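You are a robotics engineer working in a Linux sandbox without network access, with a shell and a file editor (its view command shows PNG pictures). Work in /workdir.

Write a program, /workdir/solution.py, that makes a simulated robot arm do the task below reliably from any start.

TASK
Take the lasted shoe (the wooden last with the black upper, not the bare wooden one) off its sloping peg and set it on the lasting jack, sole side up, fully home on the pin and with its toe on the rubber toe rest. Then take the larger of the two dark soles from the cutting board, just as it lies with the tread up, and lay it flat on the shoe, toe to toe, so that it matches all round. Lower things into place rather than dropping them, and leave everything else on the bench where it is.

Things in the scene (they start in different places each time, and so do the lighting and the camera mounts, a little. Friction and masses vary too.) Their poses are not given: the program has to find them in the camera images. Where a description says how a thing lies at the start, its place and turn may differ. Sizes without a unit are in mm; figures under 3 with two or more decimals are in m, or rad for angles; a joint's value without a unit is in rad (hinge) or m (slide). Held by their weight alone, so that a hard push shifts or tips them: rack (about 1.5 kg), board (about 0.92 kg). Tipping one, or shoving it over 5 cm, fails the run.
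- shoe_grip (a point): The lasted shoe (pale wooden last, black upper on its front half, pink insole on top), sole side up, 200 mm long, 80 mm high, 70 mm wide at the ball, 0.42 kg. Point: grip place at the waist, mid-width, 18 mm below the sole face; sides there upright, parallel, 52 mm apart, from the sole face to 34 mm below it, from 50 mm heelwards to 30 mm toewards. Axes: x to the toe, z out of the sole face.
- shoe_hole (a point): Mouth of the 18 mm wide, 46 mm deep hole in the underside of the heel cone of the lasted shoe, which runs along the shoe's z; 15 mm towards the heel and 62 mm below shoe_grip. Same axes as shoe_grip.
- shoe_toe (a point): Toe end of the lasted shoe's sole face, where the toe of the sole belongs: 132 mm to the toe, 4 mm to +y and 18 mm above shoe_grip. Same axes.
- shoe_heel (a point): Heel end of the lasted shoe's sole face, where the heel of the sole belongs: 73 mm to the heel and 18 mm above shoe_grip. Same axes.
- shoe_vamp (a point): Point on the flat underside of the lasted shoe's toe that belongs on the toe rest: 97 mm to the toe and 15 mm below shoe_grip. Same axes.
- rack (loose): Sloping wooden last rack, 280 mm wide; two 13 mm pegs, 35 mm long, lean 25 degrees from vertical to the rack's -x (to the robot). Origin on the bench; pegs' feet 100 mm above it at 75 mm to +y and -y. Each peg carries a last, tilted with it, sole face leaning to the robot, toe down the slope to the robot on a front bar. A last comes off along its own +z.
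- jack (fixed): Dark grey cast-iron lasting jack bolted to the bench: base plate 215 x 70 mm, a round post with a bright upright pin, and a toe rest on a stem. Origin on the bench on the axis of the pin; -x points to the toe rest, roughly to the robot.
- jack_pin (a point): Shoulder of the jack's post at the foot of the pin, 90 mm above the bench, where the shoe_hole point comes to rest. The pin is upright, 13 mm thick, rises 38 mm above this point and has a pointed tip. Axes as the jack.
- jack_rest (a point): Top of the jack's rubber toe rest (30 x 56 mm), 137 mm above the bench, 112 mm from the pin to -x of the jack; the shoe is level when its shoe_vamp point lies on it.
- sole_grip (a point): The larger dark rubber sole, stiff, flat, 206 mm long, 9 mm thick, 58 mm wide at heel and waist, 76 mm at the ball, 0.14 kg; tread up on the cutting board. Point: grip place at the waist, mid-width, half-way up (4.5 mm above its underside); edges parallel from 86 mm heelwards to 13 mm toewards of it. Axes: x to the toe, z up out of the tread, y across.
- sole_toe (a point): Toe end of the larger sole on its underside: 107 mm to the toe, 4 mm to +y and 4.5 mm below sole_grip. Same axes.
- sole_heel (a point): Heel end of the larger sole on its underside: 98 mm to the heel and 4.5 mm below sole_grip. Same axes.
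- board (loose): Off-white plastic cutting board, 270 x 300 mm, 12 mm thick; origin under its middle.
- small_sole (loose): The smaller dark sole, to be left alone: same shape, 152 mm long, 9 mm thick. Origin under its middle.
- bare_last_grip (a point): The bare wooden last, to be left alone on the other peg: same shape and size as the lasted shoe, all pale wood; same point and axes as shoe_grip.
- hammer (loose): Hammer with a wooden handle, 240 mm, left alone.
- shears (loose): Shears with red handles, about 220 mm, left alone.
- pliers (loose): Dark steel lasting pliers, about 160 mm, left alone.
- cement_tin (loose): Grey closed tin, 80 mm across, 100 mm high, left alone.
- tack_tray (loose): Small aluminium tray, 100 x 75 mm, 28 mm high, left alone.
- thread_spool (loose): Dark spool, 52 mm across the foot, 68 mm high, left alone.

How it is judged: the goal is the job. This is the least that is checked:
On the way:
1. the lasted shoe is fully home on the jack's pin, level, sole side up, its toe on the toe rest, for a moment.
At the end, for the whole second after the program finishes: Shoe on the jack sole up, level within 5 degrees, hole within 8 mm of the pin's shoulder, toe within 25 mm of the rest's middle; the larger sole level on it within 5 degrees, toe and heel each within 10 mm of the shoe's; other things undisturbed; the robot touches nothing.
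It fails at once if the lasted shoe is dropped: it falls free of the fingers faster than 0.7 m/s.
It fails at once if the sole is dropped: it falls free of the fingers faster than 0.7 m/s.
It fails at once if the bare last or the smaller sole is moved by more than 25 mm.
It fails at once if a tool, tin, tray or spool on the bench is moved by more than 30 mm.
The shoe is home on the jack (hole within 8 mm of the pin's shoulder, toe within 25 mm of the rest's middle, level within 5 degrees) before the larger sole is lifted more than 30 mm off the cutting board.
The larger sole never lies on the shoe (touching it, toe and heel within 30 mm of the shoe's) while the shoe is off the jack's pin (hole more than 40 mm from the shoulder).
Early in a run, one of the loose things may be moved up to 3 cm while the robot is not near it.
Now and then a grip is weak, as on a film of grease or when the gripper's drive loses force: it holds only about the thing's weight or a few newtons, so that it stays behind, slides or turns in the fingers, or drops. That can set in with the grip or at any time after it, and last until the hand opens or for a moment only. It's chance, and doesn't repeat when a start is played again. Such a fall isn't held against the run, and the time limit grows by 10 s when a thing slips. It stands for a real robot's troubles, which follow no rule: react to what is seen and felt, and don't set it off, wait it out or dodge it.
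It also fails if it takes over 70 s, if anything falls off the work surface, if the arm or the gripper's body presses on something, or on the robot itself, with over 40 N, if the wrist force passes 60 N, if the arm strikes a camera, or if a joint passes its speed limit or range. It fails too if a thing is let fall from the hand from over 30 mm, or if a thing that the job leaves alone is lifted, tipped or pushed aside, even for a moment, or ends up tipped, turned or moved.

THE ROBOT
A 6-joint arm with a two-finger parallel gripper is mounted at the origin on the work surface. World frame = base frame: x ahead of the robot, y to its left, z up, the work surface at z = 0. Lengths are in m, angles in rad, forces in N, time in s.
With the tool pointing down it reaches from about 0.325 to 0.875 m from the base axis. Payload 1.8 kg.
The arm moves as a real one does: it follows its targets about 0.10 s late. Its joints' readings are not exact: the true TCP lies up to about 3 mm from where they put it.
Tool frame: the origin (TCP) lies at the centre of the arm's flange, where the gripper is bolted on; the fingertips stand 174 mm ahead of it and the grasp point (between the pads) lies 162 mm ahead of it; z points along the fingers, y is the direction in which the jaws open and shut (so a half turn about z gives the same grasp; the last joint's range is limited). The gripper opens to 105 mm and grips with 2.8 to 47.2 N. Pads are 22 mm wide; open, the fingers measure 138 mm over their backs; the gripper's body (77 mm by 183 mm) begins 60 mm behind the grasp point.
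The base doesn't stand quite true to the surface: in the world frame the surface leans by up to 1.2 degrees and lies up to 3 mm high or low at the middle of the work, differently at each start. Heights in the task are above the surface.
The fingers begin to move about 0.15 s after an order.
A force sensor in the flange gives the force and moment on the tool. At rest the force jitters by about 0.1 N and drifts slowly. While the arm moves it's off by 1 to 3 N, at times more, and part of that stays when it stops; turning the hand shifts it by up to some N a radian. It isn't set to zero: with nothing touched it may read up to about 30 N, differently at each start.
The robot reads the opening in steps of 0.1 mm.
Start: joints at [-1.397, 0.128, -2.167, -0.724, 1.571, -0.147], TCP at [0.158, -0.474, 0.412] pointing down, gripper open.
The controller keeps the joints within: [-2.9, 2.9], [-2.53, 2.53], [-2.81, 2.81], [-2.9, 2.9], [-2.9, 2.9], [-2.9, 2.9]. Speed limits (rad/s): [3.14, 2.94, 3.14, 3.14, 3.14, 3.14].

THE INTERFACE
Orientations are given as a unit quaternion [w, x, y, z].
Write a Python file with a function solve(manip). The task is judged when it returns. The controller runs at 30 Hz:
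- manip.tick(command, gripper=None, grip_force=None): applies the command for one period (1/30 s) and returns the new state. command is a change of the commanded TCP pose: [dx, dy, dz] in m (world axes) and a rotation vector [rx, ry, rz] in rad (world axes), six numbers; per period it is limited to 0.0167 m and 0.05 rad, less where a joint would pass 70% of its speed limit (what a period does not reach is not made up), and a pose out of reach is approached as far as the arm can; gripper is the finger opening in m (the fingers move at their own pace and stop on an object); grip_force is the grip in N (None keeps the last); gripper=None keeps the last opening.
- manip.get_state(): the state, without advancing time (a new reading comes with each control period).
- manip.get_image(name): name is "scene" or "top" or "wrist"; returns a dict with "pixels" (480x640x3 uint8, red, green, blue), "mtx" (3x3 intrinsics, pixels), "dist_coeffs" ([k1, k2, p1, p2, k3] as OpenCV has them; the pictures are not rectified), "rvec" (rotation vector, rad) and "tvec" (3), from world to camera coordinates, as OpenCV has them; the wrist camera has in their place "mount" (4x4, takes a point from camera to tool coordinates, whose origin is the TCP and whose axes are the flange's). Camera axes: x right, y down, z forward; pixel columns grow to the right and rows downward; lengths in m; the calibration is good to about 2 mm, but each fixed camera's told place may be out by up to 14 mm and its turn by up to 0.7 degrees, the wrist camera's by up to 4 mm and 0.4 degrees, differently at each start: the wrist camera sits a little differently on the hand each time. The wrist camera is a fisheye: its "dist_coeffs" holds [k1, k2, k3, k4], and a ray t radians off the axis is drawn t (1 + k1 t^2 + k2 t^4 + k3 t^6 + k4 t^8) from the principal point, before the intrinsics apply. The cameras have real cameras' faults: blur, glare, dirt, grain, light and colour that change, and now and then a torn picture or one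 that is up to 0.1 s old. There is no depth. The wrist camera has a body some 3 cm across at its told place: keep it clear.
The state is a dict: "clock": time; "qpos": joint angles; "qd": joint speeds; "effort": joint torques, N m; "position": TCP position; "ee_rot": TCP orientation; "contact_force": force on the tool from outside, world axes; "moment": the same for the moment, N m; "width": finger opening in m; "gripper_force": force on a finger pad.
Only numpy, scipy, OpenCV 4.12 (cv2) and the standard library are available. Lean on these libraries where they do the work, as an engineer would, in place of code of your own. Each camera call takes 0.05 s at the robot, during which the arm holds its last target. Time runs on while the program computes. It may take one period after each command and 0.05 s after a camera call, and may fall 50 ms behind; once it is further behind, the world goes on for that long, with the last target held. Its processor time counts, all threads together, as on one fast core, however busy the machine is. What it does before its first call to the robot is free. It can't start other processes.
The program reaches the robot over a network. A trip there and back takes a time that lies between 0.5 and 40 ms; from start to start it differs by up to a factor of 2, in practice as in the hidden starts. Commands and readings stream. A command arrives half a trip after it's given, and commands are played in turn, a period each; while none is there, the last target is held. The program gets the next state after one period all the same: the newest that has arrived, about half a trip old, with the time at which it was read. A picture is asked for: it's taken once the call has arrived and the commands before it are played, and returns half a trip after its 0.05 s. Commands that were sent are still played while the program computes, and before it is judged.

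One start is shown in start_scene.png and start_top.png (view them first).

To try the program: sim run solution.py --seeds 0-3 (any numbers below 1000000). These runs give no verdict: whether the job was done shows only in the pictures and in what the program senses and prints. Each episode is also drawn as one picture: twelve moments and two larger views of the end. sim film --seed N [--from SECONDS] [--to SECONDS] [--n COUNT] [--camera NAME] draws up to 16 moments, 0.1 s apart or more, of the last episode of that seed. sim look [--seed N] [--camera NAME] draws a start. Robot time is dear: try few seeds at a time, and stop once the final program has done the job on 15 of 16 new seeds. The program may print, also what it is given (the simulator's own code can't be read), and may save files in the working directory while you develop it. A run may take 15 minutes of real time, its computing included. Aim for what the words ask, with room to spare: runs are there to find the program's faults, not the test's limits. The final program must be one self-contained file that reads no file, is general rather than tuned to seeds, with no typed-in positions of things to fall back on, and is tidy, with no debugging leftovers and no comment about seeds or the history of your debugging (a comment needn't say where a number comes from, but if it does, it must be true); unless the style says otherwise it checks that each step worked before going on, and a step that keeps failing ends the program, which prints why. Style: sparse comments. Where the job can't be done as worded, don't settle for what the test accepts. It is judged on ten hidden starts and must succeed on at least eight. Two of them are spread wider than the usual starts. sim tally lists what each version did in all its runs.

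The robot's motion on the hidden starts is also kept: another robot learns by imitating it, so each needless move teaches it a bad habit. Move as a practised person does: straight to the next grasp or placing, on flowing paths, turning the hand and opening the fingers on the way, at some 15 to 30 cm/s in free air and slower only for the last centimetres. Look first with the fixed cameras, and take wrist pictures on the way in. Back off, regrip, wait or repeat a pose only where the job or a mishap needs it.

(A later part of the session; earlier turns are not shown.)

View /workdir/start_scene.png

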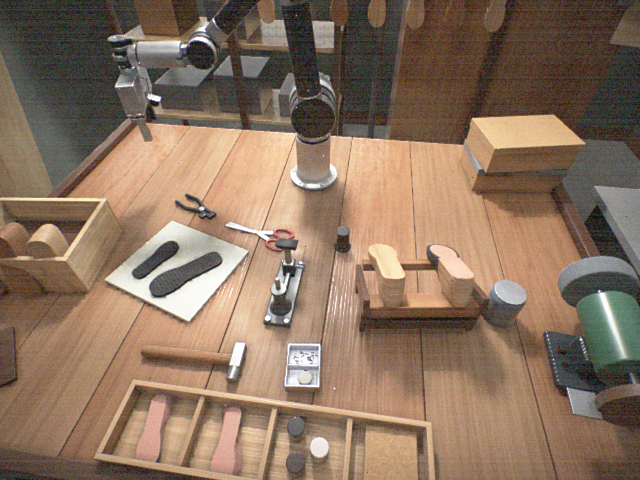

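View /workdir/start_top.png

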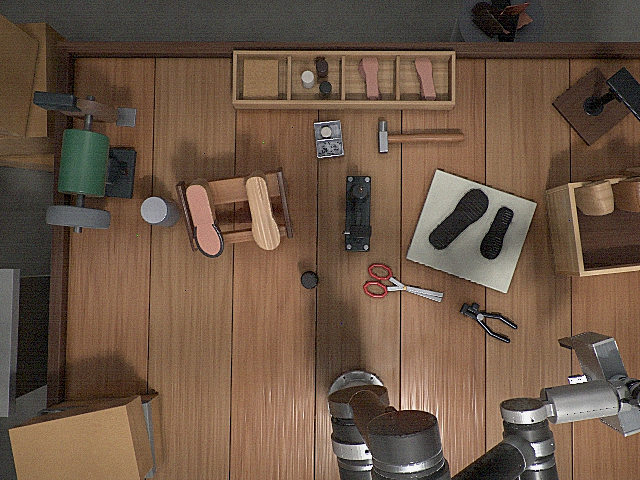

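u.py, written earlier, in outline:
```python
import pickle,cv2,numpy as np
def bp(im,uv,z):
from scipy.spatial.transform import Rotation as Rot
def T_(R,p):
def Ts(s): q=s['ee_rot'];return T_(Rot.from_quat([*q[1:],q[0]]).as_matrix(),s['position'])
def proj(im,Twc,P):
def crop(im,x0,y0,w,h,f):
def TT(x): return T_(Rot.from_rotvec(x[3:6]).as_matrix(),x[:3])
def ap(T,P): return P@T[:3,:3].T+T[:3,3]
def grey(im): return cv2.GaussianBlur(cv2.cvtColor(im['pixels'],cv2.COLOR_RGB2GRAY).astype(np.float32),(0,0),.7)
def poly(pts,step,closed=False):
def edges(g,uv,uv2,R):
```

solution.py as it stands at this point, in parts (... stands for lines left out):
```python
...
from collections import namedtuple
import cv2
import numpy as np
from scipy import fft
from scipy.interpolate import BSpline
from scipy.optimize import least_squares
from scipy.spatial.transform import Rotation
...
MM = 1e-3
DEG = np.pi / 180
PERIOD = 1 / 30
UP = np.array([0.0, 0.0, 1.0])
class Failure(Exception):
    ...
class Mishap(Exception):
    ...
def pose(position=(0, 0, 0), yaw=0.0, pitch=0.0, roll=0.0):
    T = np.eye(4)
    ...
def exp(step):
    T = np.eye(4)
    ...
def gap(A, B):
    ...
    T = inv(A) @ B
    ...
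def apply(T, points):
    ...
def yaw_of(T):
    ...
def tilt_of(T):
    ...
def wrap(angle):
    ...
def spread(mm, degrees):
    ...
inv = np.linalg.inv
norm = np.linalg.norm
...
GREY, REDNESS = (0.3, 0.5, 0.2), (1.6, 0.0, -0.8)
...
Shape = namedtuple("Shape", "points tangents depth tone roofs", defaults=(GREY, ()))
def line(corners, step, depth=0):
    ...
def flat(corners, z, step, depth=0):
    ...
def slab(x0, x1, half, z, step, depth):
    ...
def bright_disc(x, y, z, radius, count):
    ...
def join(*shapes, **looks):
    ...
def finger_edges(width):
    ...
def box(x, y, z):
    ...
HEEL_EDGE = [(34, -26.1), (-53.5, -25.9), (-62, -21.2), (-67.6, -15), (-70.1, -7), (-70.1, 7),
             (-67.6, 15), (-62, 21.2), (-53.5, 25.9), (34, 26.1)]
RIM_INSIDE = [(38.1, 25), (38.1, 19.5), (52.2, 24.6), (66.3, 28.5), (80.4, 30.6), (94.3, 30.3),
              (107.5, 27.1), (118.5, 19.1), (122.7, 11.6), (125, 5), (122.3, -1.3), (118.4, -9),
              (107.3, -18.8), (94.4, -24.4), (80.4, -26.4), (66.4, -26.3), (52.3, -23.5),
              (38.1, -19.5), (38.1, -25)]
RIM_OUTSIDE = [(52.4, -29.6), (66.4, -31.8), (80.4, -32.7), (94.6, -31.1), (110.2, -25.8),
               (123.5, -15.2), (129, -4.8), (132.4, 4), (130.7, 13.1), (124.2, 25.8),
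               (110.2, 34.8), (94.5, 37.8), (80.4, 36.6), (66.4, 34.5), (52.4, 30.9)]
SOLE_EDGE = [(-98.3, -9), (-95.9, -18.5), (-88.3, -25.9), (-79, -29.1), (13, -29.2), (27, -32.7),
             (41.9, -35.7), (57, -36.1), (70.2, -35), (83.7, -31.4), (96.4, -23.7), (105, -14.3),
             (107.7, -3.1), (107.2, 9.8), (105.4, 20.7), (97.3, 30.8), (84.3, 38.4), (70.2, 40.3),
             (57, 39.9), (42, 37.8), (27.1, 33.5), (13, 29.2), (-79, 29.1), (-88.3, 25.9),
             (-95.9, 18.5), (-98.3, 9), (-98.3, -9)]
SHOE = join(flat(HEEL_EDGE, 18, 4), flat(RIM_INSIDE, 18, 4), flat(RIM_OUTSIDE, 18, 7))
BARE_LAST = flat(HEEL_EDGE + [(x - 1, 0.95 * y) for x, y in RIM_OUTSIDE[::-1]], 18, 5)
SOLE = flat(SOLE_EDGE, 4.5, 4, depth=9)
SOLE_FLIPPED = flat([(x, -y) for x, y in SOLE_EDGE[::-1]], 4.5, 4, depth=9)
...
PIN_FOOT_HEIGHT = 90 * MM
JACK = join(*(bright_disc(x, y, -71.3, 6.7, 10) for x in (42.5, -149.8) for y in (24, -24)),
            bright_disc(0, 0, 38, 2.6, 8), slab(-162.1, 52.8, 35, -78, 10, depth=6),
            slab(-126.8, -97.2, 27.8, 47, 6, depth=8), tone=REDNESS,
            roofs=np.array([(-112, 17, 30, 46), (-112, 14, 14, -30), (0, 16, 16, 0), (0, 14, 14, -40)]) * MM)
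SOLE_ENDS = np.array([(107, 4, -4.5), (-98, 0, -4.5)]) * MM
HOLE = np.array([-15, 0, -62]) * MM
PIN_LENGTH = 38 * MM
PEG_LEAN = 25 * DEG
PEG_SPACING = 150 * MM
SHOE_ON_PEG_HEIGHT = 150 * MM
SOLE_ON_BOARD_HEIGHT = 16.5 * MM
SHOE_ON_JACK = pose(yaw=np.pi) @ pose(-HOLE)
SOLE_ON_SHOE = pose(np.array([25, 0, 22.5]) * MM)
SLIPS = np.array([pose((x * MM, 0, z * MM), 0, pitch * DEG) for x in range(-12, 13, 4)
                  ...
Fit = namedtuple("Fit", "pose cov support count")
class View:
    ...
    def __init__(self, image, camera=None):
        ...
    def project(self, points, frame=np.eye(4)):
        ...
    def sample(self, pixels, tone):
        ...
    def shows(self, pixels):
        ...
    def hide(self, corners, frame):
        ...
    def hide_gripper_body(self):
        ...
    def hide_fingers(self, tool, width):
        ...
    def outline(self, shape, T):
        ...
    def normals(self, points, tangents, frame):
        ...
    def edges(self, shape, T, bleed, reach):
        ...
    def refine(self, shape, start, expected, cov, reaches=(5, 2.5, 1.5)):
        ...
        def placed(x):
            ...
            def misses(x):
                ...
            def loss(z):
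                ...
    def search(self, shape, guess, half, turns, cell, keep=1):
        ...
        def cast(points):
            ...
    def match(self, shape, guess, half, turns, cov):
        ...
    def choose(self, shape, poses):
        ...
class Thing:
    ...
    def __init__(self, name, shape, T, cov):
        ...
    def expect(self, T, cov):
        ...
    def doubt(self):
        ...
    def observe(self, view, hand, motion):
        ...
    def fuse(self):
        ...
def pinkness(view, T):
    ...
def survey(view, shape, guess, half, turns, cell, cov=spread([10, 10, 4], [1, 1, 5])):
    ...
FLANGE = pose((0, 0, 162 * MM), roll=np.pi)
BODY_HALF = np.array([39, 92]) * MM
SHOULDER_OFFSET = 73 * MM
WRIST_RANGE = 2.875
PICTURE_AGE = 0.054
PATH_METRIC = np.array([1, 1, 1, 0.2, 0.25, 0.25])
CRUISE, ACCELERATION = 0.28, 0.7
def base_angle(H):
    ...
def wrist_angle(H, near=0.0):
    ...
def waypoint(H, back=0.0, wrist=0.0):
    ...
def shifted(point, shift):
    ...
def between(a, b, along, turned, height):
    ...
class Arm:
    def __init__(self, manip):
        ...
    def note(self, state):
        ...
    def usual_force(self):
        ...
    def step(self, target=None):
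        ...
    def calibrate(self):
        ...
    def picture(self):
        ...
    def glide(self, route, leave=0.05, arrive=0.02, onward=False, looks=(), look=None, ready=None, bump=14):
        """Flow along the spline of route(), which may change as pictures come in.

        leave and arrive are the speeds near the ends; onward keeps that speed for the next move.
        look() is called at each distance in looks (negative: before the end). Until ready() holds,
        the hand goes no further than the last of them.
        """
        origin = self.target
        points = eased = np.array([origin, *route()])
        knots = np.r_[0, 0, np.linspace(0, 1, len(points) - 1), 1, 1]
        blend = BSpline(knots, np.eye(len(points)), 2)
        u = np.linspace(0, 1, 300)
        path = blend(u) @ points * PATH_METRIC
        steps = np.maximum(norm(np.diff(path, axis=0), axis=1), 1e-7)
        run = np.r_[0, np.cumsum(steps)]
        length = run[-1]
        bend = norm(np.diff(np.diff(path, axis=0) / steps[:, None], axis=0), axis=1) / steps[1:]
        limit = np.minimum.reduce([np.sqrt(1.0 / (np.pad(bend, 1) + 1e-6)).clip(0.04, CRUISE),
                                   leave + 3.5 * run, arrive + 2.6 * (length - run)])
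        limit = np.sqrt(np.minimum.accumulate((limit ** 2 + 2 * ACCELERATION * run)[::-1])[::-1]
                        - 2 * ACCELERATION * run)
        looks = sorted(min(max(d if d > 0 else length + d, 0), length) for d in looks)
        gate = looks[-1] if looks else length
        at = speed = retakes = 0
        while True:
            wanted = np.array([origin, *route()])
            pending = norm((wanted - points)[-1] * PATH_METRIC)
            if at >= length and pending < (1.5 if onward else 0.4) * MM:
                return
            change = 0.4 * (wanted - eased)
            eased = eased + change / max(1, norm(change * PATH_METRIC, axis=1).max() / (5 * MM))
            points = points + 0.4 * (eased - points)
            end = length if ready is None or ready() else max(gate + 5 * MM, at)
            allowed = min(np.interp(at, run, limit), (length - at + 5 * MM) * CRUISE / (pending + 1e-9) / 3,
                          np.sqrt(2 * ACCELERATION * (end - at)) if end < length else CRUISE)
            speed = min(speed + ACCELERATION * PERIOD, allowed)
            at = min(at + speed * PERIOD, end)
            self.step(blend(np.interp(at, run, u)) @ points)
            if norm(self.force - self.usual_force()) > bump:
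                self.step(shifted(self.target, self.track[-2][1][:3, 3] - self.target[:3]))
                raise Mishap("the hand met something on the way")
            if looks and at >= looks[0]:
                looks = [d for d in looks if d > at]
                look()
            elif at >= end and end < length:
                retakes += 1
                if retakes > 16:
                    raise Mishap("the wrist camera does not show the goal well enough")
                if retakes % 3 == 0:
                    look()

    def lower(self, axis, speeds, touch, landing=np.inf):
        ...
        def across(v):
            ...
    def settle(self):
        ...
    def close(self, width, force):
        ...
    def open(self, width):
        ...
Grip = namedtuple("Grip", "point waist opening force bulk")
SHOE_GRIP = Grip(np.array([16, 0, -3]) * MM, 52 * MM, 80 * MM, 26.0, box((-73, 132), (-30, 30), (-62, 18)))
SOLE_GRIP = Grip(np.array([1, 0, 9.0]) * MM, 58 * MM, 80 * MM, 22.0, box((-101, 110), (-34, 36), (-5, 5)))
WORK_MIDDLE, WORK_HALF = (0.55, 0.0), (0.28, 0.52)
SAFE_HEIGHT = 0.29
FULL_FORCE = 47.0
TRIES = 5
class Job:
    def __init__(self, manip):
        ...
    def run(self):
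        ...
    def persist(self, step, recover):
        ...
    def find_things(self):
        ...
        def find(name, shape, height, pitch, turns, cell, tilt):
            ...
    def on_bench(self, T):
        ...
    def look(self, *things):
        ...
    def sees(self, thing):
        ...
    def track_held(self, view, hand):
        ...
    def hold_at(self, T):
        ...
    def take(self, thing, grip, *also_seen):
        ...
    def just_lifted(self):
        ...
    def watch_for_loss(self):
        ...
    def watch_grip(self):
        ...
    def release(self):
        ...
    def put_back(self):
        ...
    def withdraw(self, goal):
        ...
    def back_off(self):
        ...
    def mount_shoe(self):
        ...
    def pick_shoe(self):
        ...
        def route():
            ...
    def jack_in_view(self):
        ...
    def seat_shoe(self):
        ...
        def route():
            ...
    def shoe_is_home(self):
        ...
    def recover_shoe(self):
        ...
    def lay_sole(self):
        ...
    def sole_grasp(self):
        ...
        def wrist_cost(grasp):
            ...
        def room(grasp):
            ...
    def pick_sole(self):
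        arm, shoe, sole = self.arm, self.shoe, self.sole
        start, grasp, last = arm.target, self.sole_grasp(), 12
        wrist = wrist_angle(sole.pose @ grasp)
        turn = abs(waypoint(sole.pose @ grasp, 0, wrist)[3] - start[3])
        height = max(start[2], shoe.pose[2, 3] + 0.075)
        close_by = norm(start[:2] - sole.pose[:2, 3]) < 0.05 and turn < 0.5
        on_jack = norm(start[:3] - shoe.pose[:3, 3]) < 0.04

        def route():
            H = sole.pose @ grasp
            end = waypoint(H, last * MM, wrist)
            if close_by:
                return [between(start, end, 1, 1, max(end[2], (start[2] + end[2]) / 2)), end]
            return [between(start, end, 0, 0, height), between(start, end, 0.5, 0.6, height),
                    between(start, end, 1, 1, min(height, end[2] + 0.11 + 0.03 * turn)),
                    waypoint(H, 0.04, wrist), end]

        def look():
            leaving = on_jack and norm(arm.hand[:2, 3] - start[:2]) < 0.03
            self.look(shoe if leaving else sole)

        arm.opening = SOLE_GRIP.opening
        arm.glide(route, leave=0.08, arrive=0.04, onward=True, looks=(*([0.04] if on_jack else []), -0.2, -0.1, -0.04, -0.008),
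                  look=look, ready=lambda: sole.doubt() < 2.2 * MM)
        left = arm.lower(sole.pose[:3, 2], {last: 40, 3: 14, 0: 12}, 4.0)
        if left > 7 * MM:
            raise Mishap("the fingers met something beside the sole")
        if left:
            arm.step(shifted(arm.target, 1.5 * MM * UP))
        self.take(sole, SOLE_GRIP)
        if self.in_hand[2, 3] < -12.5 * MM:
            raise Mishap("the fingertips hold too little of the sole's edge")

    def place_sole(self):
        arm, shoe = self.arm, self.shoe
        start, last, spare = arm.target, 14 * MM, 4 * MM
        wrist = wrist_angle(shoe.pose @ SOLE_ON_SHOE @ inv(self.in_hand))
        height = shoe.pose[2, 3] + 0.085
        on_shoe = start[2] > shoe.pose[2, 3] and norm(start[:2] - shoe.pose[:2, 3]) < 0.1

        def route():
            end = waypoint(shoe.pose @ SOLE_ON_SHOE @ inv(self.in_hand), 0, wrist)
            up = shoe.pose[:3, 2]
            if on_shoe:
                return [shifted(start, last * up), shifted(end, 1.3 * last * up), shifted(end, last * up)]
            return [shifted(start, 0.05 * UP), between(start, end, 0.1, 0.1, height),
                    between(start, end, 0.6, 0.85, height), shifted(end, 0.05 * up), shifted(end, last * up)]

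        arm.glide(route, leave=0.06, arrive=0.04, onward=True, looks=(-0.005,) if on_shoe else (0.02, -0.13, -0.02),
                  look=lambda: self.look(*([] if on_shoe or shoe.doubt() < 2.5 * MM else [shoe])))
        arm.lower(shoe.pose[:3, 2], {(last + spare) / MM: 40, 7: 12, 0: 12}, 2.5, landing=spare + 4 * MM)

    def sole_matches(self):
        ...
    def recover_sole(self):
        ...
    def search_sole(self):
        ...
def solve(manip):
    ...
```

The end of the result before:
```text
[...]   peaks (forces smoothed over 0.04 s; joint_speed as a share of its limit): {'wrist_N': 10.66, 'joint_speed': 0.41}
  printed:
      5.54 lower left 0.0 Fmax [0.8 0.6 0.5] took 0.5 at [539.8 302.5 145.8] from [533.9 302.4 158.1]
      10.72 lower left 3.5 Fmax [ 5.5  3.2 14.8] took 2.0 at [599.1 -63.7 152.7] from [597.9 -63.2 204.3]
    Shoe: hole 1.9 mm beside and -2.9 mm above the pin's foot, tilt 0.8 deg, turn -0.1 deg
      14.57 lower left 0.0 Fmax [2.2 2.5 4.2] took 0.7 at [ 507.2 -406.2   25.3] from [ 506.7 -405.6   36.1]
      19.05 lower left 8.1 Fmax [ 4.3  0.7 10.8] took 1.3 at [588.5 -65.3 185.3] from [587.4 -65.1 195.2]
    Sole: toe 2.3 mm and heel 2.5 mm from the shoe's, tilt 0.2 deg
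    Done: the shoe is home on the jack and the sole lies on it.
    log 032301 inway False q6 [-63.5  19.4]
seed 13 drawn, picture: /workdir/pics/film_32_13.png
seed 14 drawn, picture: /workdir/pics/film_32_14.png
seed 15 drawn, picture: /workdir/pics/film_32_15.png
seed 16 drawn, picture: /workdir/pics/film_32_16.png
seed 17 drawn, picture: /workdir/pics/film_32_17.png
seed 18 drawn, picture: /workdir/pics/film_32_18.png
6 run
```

```bash
cd /workdir; cat > ends.py <<'E'
import sys,cv2,numpy as np
ims=[cv2.imread(f) for f in sys.argv[1:]]
ims=[np.hstack([cv2.resize(i[675:985,130:470],(480,438)),cv2.resize(i[715:965,700:1160],(640,438))]) for i in ims]
if len(ims)%2: ims.append(ims[0]*0)
cv2.imwrite('pics/a.png',np.vstack([np.hstack(ims[k:k+2]) for k in range(0,len(ims),2)]))
E
python3 ends.py pics/film_32_1[3-8].png; cat > spd.py <<'E'
import sys
from u import *
rows=[]
for k in sys.argv[1:]:
    L=pickle.load(open(f'd/r{k}.pkl','rb'));t=np.array([s['clock'] for s,_,_ in L['st']]);p=np.array([ap(Ts(s),np.array([0,0,.162])) for s,_,_ in L['st']])
    v=np.linalg.norm(np.diff(p,axis=0),axis=1)/np.diff(t);c=np.full((340,1900,3),255,np.uint8);X=lambda t:t*60
    for y in(.1,.2,.3): cv2.line(c,(0,int(330-y*1000)),(1500,int(330-y*1000)),(220,220,220))
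    cv2.polylines(c,[np.c_[X(t[1:]),330-v*1000].astype(np.int32)],0,(200,0,0),2);cv2.polylines(c,[np.c_[X(t),330-p[:,2]*1000].astype(np.int32)],0,(0,160,0),1)
    for i in L['im']: cv2.circle(c,(int(X(i[2]['clock'])),335),3,(0,0,255),-1)
    cv2.polylines(c,[np.c_[1700-p[:,1]*400,330-p[:,0]*400].astype(np.int32)],0,(0,0,0),1);rows.append(c)
cv2.imwrite('pics/b.png',np.vstack(rows))
E
python3 spd.py 832071 981313 124176
```

View /workdir/pics/a.png

View /workdir/pics/b.png

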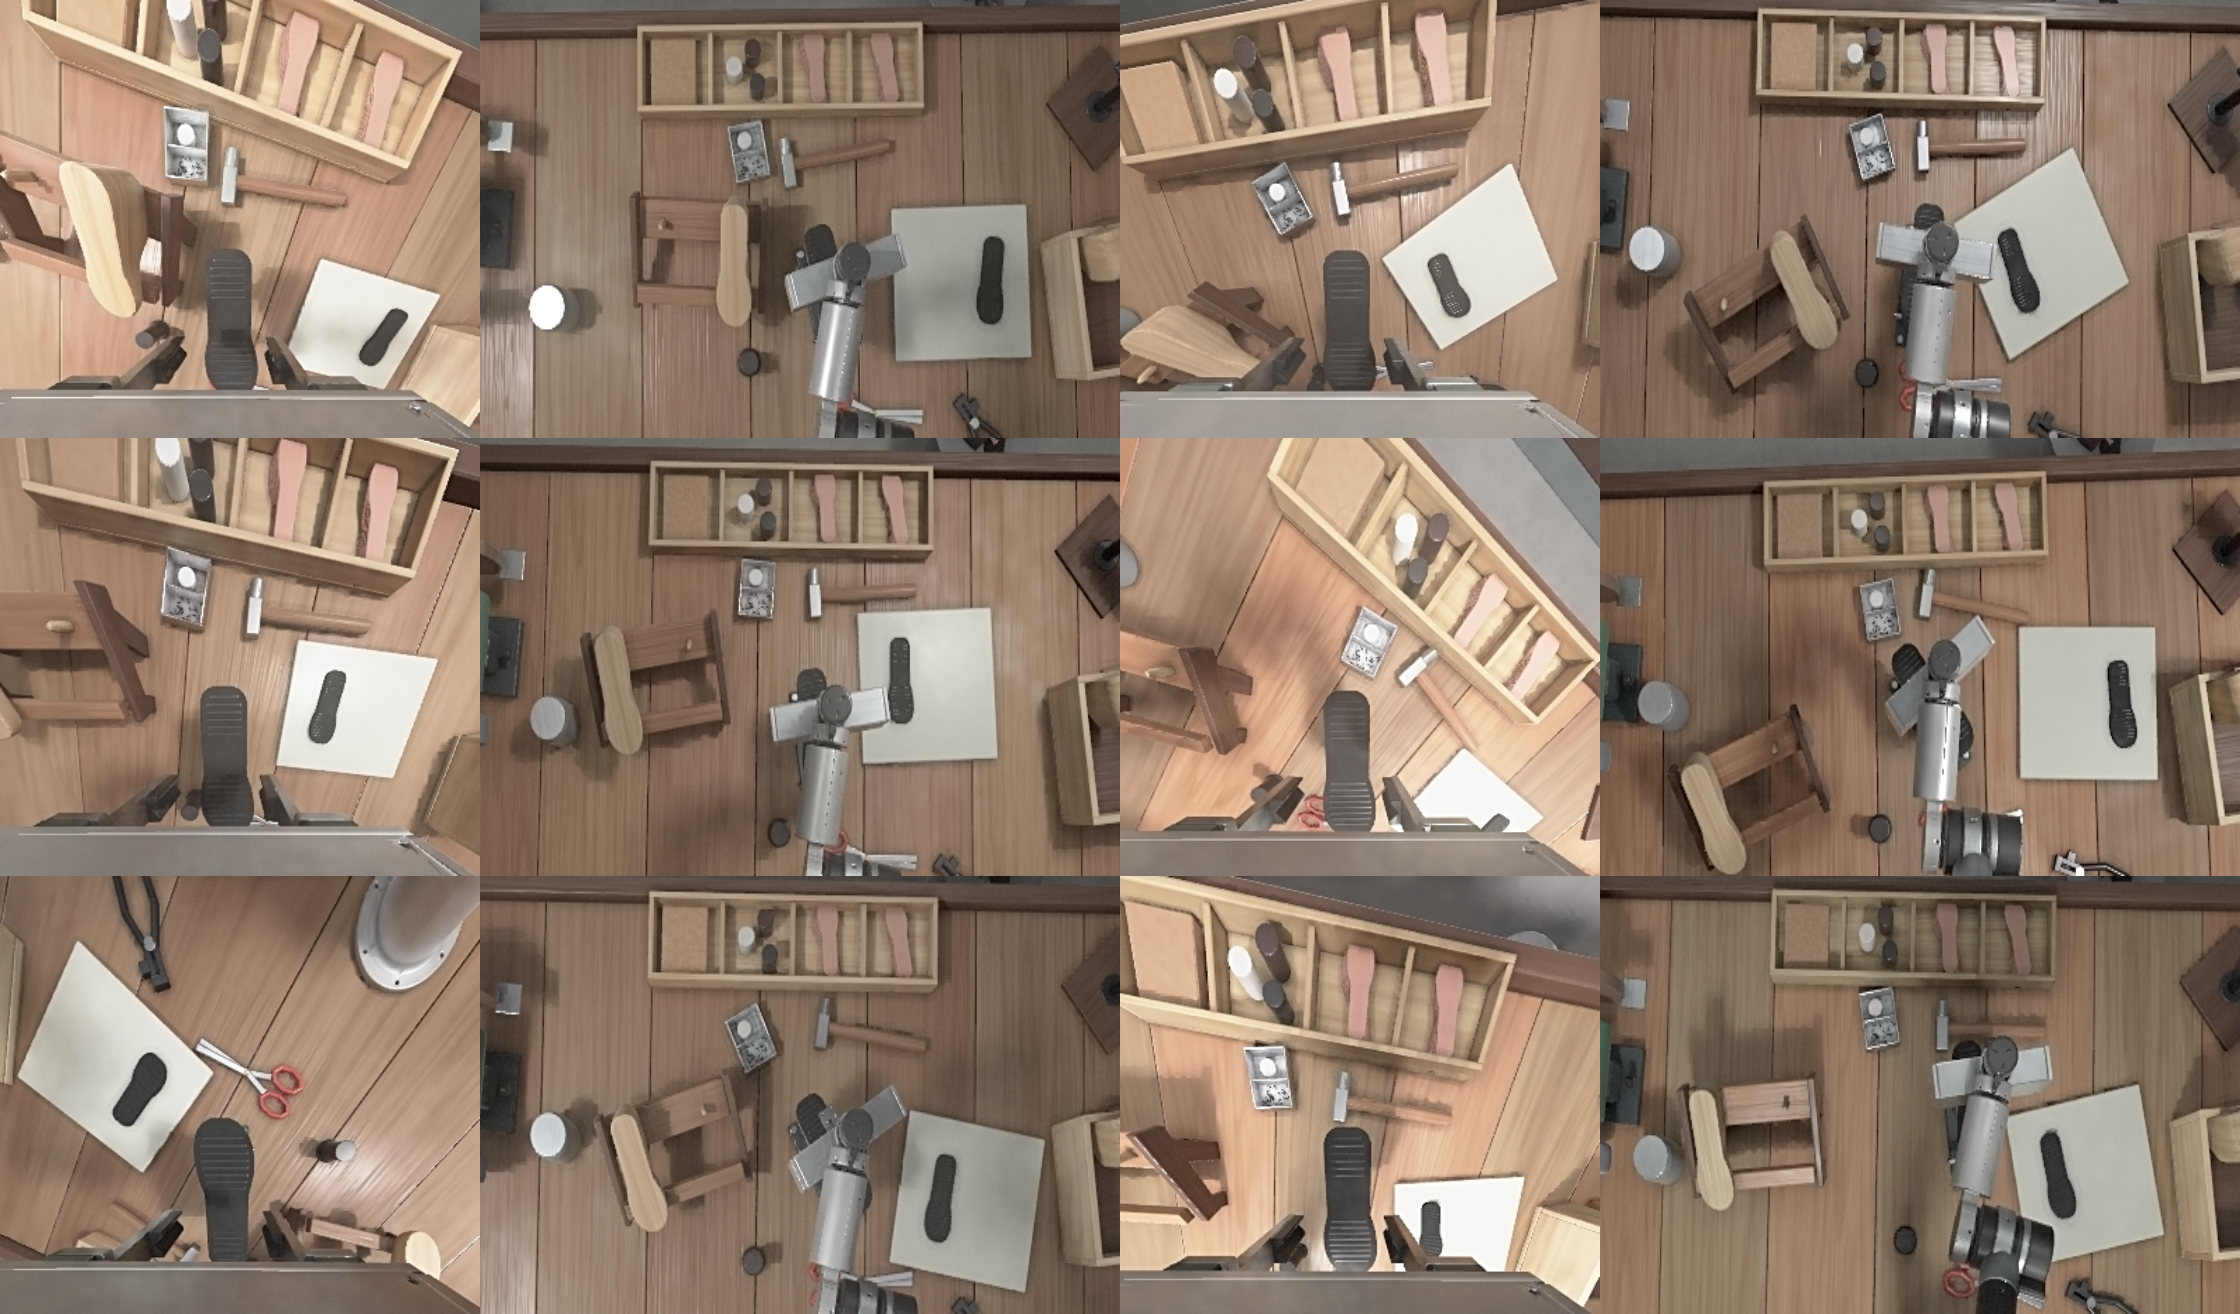

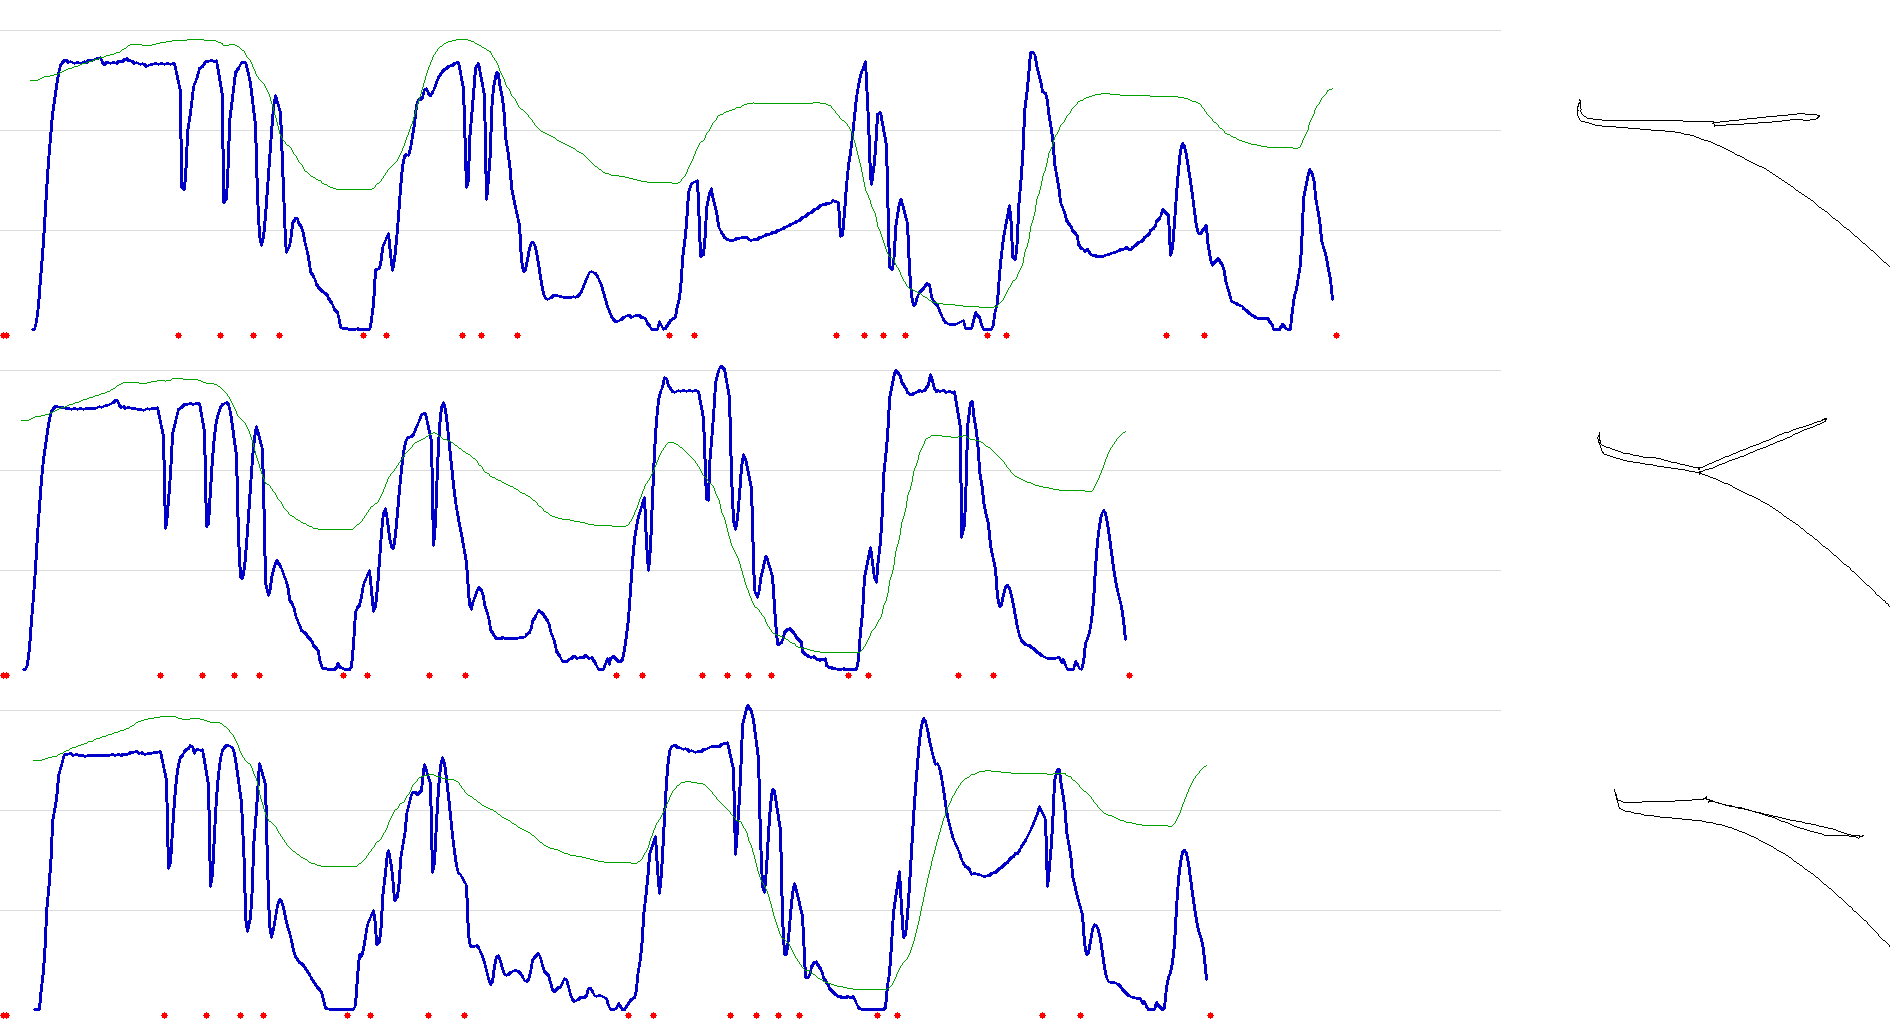

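```bash
cd /workdir; python3 - <<'E'
s=open('solution.py').read()
def rep(a,b):
    global s
    assert a in s,a
    s=s.replace(a,b)
rep("            at = min(at + speed * PERIOD, end)\n","""            # The target stands still during a picture: longer steps before and after make up for it.
            due = bool(looks) and at + 1.6 * speed * PERIOD >= looks[0]
            at = min(at + speed * PERIOD * (1.6 if due or pictured else 1), end)
            pictured = due
""")
rep("at = speed = retakes = 0\n","at = speed = retakes = 0\n        pictured = False\n")
rep("-0.2, -0.1, -0.04, -0.008","-0.17, -0.06, -0.008")
rep("start, last, spare = arm.target, 14 * MM, 4 * MM","start, last, spare = arm.target, 15 * MM, 3 * MM")
rep("{(last + spare) / MM: 40, 7: 12, 0: 12}, 2.5, landing=spare + 4 * MM)","{(last + spare) / MM: 40, 7: 13, 0: 13}, 2.5, landing=spare + 7 * MM)")
open('solution.py','w').write(s)
E
mkf(){ cat solution.py harness.py > $1; cat >> $1; echo "_VERB=True" >> $1; }
mkf f1.py <<'E'
_n=[0,0]
def _FAULT(m,g,f):
    j=_J[0]
    if j.held and j.held.name=='shoe':
        _n[0]+=1
        if 45<_n[0]<60: return 2.8
    return f
E
mkf f2.py <<'E'
_n=[0]
_tk=_M.tick
def _t2(s,c,g=None,f=None):
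    j=_J[0]
    if j.held and j.held.name=='sole' and (j.arm.hand[2,3]>.17 or _n[0]): _n[0]+=1
    if 0<_n[0]<3: g=.075
    return _tk(s,c,g,f)
_M.tick=_t2
E
mkf f3.py <<'E'
WRIST_RANGE=2.3
_ss=Job.seat_shoe;_k=[0]
def _s2(s):
    _k[0]+=1
    if _k[0]==1:
        s.jack.expect(s.jack.pose@pose((.007,.011,0)),spread(.01,.01))
    _ss(s)
Job.seat_shoe=_s2
E
sim run f1.py --seeds 15 | sed -n '1,2p;/held/,$p' | grep -v jack; sim run f2.py --seeds 16 | sed -n '1,2p;/Shoe:/,$p'; sim run f3.py --seeds 17 | grep -v "jack NO\|held"
```

```text
seed 15: ran (32.77 s, 0.35 s of it while the program computed)
  peaks (forces smoothed over 0.04 s; joint_speed as a share of its limit): {'wrist_N': 55.13, 'joint_speed': 0.47}
      5.61 #6 held s0.85 n52 [  15.8    0.     1.4 -179.8    0.1    0. ] 7ms err [ 1.2 -1.9  0.4]
    5.7 s: the grip on the shoe is too weak
      5.88 lower left 0.0 Fmax [0.7 1.4 1.8] took 0.2 at [593.1 252.7 142.3] from [590.8 252.8 144.1]
      7.04 #7 shoe ok s0.98 n93 [ 606.   254.9  149.5 -171.9   25.3    0.1] -> [ 606.   254.9  149.5 -171.9   25.2    0.1] d1.5 15ms
      7.14 #8 shoe ok s0.98 n94 [ 606.1  254.9  149.8 -172.    25.2    0. ] -> [ 606.1  254.9  149.7 -171.9   25.2    0.1] d1.0 15ms
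      7.27 #9 shoe ok s0.98 n94 [ 606.1  254.9  149.5 -172.    24.8   -0. ] -> [ 606.1  254.9  149.6 -172.    25.1    0.1] d0.8 11ms
      8.17 lower left 0.0 Fmax [0.9 1.3 0.7] took 0.5 at [592.5 252.  141.2] from [586.7 252.2 153.7]
      8.62 #10 held s0.89 n54 [  16.2    0.     1.8 -179.8   -0.1    0. ] 20ms err [ 0.8 -1.6  0.4]
      9.03 #11 held s0.89 n55 [  16.1    0.     1.9 -179.7   -0.2    0. ] 11ms err [ 4.2 -0.4 -3.9]
      9.96 TIGHTEN 0.052244 2.7542903646826744
      10.02 #12 held s0.87 n53 [  16.     0.     1.8 -179.6   -0.2    0. ] 10ms err [ 3.3 21.6  3.3]
      10.54 #13 held s0.24 n32 [  16.     0.     1.8 -179.6   -0.2    0. ] 55ms err [1.3 9.4 8.5]
      13.71 lower left 25.1 Fmax [45.4  4.  51. ] took 2.9 at [491.7   0.4 165.5] from [503.7   3.5 195.1]
      13.77 #14 held s0.21 n29 [  16.     0.     1.8 -179.6   -0.2    0. ] 58ms err [ 2.1 -0.1  0.5]
    13.8 s: the shoe does not go down on the pin
      15.40 #15 held s0.20 n26 [  16.     0.     1.8 -179.6   -0.2    0. ] 51ms err [ 0.1 -0.1  0.4]
      15.79 #16 held s0.20 n26 [  16.     0.     1.8 -179.6   -0.2    0. ] 56ms err [ 1.3 -9.4 -1.2]
      16.02 #17 held s0.42 n23 [  16.     0.     1.8 -179.6   -0.2    0. ] 66ms err [  2.  -12.3   0.9]
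      16.58 #18 held s0.19 n26 [  16.     0.     1.8 -179.6   -0.2    0. ] 74ms err [ 1.7 -2.7 12.5]
      19.68 lower left 28.3 Fmax [43.5  5.5 48.9] took 2.8 at [493.2   2.3 166.9] from [507.1   0.8 194. ]
      19.74 #19 held s0.21 n28 [  16.     0.     1.8 -179.6   -0.2    0. ] 59ms err [ 1.6  0.4 -0.5]
    19.7 s: the shoe does not go down on the pin
      21.37 #20 held s0.19 n26 [  16.     0.     1.8 -179.6   -0.2    0. ] 51ms err [ 0.1 -0.3  0.5]
      21.76 #21 held s0.19 n26 [  16.     0.     1.8 -179.6   -0.2    0. ] 51ms err [ 1.1 -9.5 -1.4]
      22.02 #22 held s0.42 n23 [  16.     0.     1.8 -179.6   -0.2    0. ] 77ms err [  2.1 -11.6   1. ]
      22.63 #23 held s0.21 n28 [  16.     0.     1.8 -179.6   -0.2    0. ] 55ms err [ 2.  -2.9 12.9]
      25.70 lower left 28.3 Fmax [43.   6.3 46.4] took 2.8 at [492.4   3.1 166.3] from [507.4   0.7 193.4]
      25.76 #24 held s0.19 n26 [  16.     0.     1.8 -179.6   -0.2    0. ] 51ms err [ 1.4  0.6 -0.7]
    25.8 s: the shoe does not go down on the pin
      27.39 #25 held s0.19 n26 [  16.     0.     1.8 -179.6   -0.2    0. ] 35ms err [ 0.1 -0.1  0.5]
      27.79 #26 held s0.18 n24 [  16.     0.     1.8 -179.6   -0.2    0. ] 47ms err [ 0.9 -8.4 -1.4]
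      28.05 #27 held s0.39 n22 [  16.     0.     1.8 -179.6   -0.2    0. ] 57ms err [  2.4 -13.5   0.9]
      28.61 #28 held s0.21 n28 [  16.     0.     1.8 -179.6   -0.2    0. ] 56ms err [ 1.8 -2.5 12.9]
      31.34 lower left 29.8 Fmax [30.3  5.5 39.6] took 2.5 at [494.9   2.5 168.5] from [507.4   0.7 193.7]
      31.41 #29 held s0.24 n32 [  16.     0.     1.8 -179.6   -0.2    0. ] 58ms err [ 1.4  0.4 -0.4]
    31.4 s: the shoe does not go down on the pin
    Stopped: 5 tries failed; at the last, the shoe does not go down on the pin
    log 981313 inway False q6 [-33.5   9.7]
seed 15 drawn, picture: /workdir/pics/film_33_15.png
1 run
seed 16: ran (25.23 s, 0.33 s of it while the program computed)
  peaks (forces smoothed over 0.04 s; joint_speed as a share of its limit): {'wrist_N': 6.73, 'joint_speed': 0.52}
    Shoe: hole 3.9 mm beside and -1.7 mm above the pin's foot, tilt 0.1 deg, turn -0.0 deg
      10.44 #11 shoe ok s0.78 n59 [ 586.8   29.6  151.6 -143.8   -0.1    0.1] -> [ 586.7   29.4  152.6 -143.9   -0.1    0. ] d1.5 15ms
      11.57 #12 sole ok s0.97 n100 [ 579.1 -298.7   17.3 -174.3   -0.     0.1] -> [ 578.8 -299.4   16.8 -174.3   -0.     0.1] d4.2 19ms
      12.03 #13 sole ok s0.82 n103 [ 579.6 -299.4   24.6 -173.8   -0.1    0.1] -> [ 579.3 -299.2   21.3 -174.1   -0.1    0.1] d2.8 16ms
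      12.49 #14 sole ok s0.85 n77 [ 579.6 -299.1   20.6 -174.    -0.2    0.1] -> [ 579.5 -299.1   20.9 -174.    -0.1    0.1] d1.8 11ms
      13.39 lower left 0.0 Fmax [0.5 1.1 0.7] took 0.8 at [ 578.9 -300.2   30.7] from [ 578.5 -299.2   42. ]
      13.82 #15 held s0.74 n59 [   1.5    0.    -8.9 -179.8   -0.6    0. ] 11ms err [ 0.8 -1.9  0.4]
      14.15 #16 held s0.76 n61 [   0.9    0.    -8.5 -179.8   -0.6    0. ] 12ms err [-0.3  0.  -8.6]
      14.92 TIGHTEN 0.057867999999999996 2.493300810456276
    15.1 s: the sole slipped out of the fingers
      17.56 #18 sole ok s0.79 n99 [ 574.  -194.1   29.5 -163.     3.9    0.7] -> [ 573.6 -194.3   26.1 -162.9    3.9    0.5] d5.1 15ms
      18.02 #19 sole ok s0.93 n116 [ 573.6 -196.6   14.2 -163.     0.2    2. ] -> [ 573.9 -195.9   22.3 -162.9    1.6    1.1] d4.7 21ms
      18.46 #20 sole ok s0.88 n84 [ 574.8 -195.9   17.7 -163.    -0.4    0.3] -> [ 574.5 -196.    17.9 -162.9    0.5    0.9] d2.1 17ms
      19.32 lower left 0.0 Fmax [0.6 0.7 0.8] took 0.7 at [ 573.7 -195.7   28.7] from [ 573.1 -196.    39.6]
      19.75 #21 held s0.74 n59 [ -0.2   0.   -8.8 179.8  -0.6   0. ] 15ms err [0.9 0.6 0.8]
      20.07 #22 held s0.81 n65 [ -0.    0.   -8.  179.9  -0.7   0. ] 15ms err [ 1.8 -0.3 -8.9]
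      21.14 #23 held s0.69 n55 [ -0.    0.   -7.6 179.9  -0.8   0. ] 7ms err [  2.9 -20.1   6.6]
      21.14 #23 shoe ok s0.79 n98 [ 588.8   32.1  152.8 -143.8   -0.1   -0. ] -> [ 588.    30.6  152.8 -143.9   -0.1    0. ] d2.3 11ms
      21.71 #24 held s0.79 n63 [ -0.1   0.   -7.5 179.9  -1.    0. ] 10ms err [ 1.5 -5.6 11.8]
      22.84 lower left 4.9 Fmax [3.  1.6 6.1] took 0.8 at [568.4  15.9 184.6] from [567.8  15.9 197.8]
      23.93 #25 sole ok s0.97 n99 [ 568.5   16.   176.9 -143.9   -0.6    0.2] -> [ 568.5   16.   177.  -143.9   -0.5    0.2] d1.7 12ms
    Sole: toe 1.3 mm and heel 0.8 mm from the shoe's, tilt 0.4 deg
    Done: the shoe is home on the jack and the sole lies on it.
    log 567893 inway False q6 [-46.5   7.3]
seed 16 drawn, picture: /workdir/pics/film_34_16.png
1 run
seed 17: ran (32.0 s, 0.37 s of it while the program computed)
  peaks (forces smoothed over 0.04 s; joint_speed as a share of its limit): {'wrist_N': 8.9, 'joint_speed': 0.59}
  printed:
      2.67 #2 shoe ok s0.87 n122 [ 569.8  219.8  150.2 -162.6   24.6    0.2] -> [ 566.6  220.5  152.  -162.7   24.8    0.1] d7.5 16ms
      2.67 #2 jack ok s0.68 n82 [560.   -3.4 119.   31.6  -0.4   0.7] -> [558.3  -1.5 119.4  31.7  -0.3   0.4] d6.1 15ms
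      3.33 #3 shoe ok s0.86 n86 [ 564.9  219.5  153.4 -161.7   24.8    0.4] -> [ 565.6  219.8  152.4 -162.    24.7    0.4] d4.4 11ms
      3.33 #3 jack ok s0.61 n43 [556.2   2.8 124.4  31.9  -0.   -0.2] -> [557.4   0.2 120.8  31.8  -0.2   0.3] d4.6 7ms
      3.86 #4 shoe ok s0.87 n122 [ 563.2  217.9  152.9 -162.4   25.2   -0.2] -> [ 564.   218.4  152.4 -162.3   24.9    0.2] d2.9 11ms
      3.86 #4 jack ok s0.67 n33 [553.5   0.9 123.   30.9  -0.    0.2] -> [556.5   0.  121.   31.6  -0.2   0.3] d4.2 27ms
      4.22 #5 shoe ok s1.00 n106 [ 563.1  218.   152.8 -163.7   25.2   -0.6] -> [ 563.4  217.7  152.5 -162.9   25.1    0. ] d2.3 11ms
      4.22 #5 jack ok s0.76 n35 [552.8   5.  133.1  31.7  -0.2   0.6] -> [555.7   0.9 123.2  31.7  -0.2   0.3] d3.8 8ms
      5.12 lower left 0.0 Fmax [0.6 0.6 0.8] took 0.5 at [550.8 213.6 144.1] from [544.7 212.  156.6]
      5.58 #6 jack ok s0.89 n32 [554.5   0.7 119.8  31.6  -0.    0.2] -> [555.4   0.9 122.6  31.7  -0.2   0.3] d3.4 23ms
      5.97 #7 jack ok s0.84 n31 [554.7   0.4 119.   31.7  -0.2   0.3] -> [555.6  13.9 122.7  31.7  -0.2   0.3] d0.0 16ms
      6.83 #8 jack ok s0.80 n45 [555.5   2.3 123.7  30.7  -0.2   0.3] -> [555.6  13.9 122.7  31.7  -0.2   0.3] d0.0 23ms
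      9.10 lower left 39.9 Fmax [ 2.6  2.9 14. ] took 1.4 at [529.2  -3.2 184.8] from [529.6  -2.8 200. ]
    9.2 s: the shoe does not go down on the pin
      10.75 #11 jack ok s0.91 n42 [561.6   0.5 119.5  32.5  -0.3   0.1] -> [560.7   2.4 119.6  32.3  -0.3   0.2] d3.3 12ms
      11.14 #12 jack ok s0.93 n40 [561.7   0.2 119.5  32.6  -0.3   0.2] -> [561.1   1.4 119.5  32.4  -0.3   0.2] d2.5 7ms
      11.33 #13 jack ok s0.91 n30 [562.2  -1.2 122.3  32.6  -0.3   0.3] -> [561.3   0.7 120.1  32.5  -0.3   0.2] d2.2 7ms
      14.13 lower left 5.8 Fmax [8.2 5.4 7.7] took 1.9 at [533.5 -16.9 147.8] from [535.2 -16.3 197.4]
      14.49 #15 shoe ok s0.86 n49 [ 546.8   -8.4  150.4 -147.9   -0.1   -0.1] -> [ 546.8   -8.4  150.4 -147.9   -0.    -0.2] d1.2 8ms
    Shoe: hole 2.3 mm beside and -1.6 mm above the pin's foot, tilt 0.3 deg, turn -0.4 deg
      14.88 #16 shoe ok s0.84 n62 [ 547.1   -8.5  150.4 -148.     0.3   -0.2] -> [ 547.    -8.5  150.4 -148.     0.3   -0.2] d1.4 8ms
      16.28 #17 sole ok s0.90 n94 [ 430.9 -405.7   14.6  -10.1   -0.1    0.4] -> [ 430.7 -405.1   15.4  -10.1   -0.     0.4] d4.9 15ms
      16.71 #18 sole ok s0.94 n118 [ 432.  -404.6   12.4  -10.    -0.1    0.4] -> [ 431.8 -404.7   13.6  -10.    -0.1    0.4] d2.9 12ms
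      17.17 #19 sole ok s0.89 n89 [ 431.8 -404.4   11.6   -9.9   -0.     0.4] -> [ 431.8 -404.5   12.4   -9.9   -0.     0.4] d1.8 12ms
      18.00 lower left 0.0 Fmax [0.7 0.5 0.7] took 0.7 at [ 432.6 -405.4   22.6] from [ 432.7 -404.9   33.8]
      22.72 lower left 5.2 Fmax [3.5 0.6 8.9] took 0.8 at [525.4 -22.5 186.3] from [525.1 -22.4 199.2]
      23.81 #24 sole ok s0.86 n96 [ 526.2  -22.1  173.6 -142.5   -0.    -0.2] -> [ 526.2  -22.1  174.  -142.5    0.    -0.2] d1.7 12ms
    Sole: toe 10.7 mm and heel 9.0 mm from the shoe's, tilt 0.3 deg
    23.8 s: the sole does not match the shoe
      23.90 #25 sole ok s0.86 n96 [ 526.2  -22.1  173.9 -142.5    0.1   -0.2] -> [ 526.2  -22.1  173.9 -142.5    0.1   -0.2] d1.9 16ms
    Sole: toe 10.8 mm and heel 8.9 mm from the shoe's, tilt 0.2 deg
      25.97 #26 sole ok s0.81 n81 [ 527.4  -21.5  172.8 -141.9    0.5   -0.2] -> [ 526.8  -21.9  173.4 -142.4    0.3   -0.2] d1.4 8ms
      26.39 #27 sole ok s0.90 n87 [ 527.5  -21.8  174.9 -142.5    0.4   -0.2] -> [ 527.   -21.9  173.9 -142.4    0.3   -0.2] d1.1 7ms
      26.95 #28 sole ok s0.96 n89 [ 527.3  -21.4  174.1 -142.2    0.3   -0.2] -> [ 527.1  -21.7  173.9 -142.3    0.3   -0.2] d1.0 7ms
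      27.75 lower left 0.0 Fmax [0.6 0.6 0.8] took 0.7 at [526.5 -22.3 184.1] from [526.3 -22.5 194.9]
      29.61 lower left 4.0 Fmax [ 3.4  0.7 10. ] took 0.9 at [525.5 -22.7 183.3] from [524.8 -22.6 197.4]
      30.70 #31 sole ok s0.99 n106 [ 526.9  -22.3  173.4 -148.     0.3   -0.1] -> [ 526.8  -22.3  173.4 -148.     0.4   -0.1] d1.5 11ms
    Sole: toe 1.1 mm and heel 1.3 mm from the shoe's, tilt 0.2 deg
    Done: the shoe is home on the jack and the sole lies on it.
    log 124176 inway False q6 [-50.9 131.8]
seed 17 drawn, picture: /workdir/pics/film_35_17.png
1 run
```

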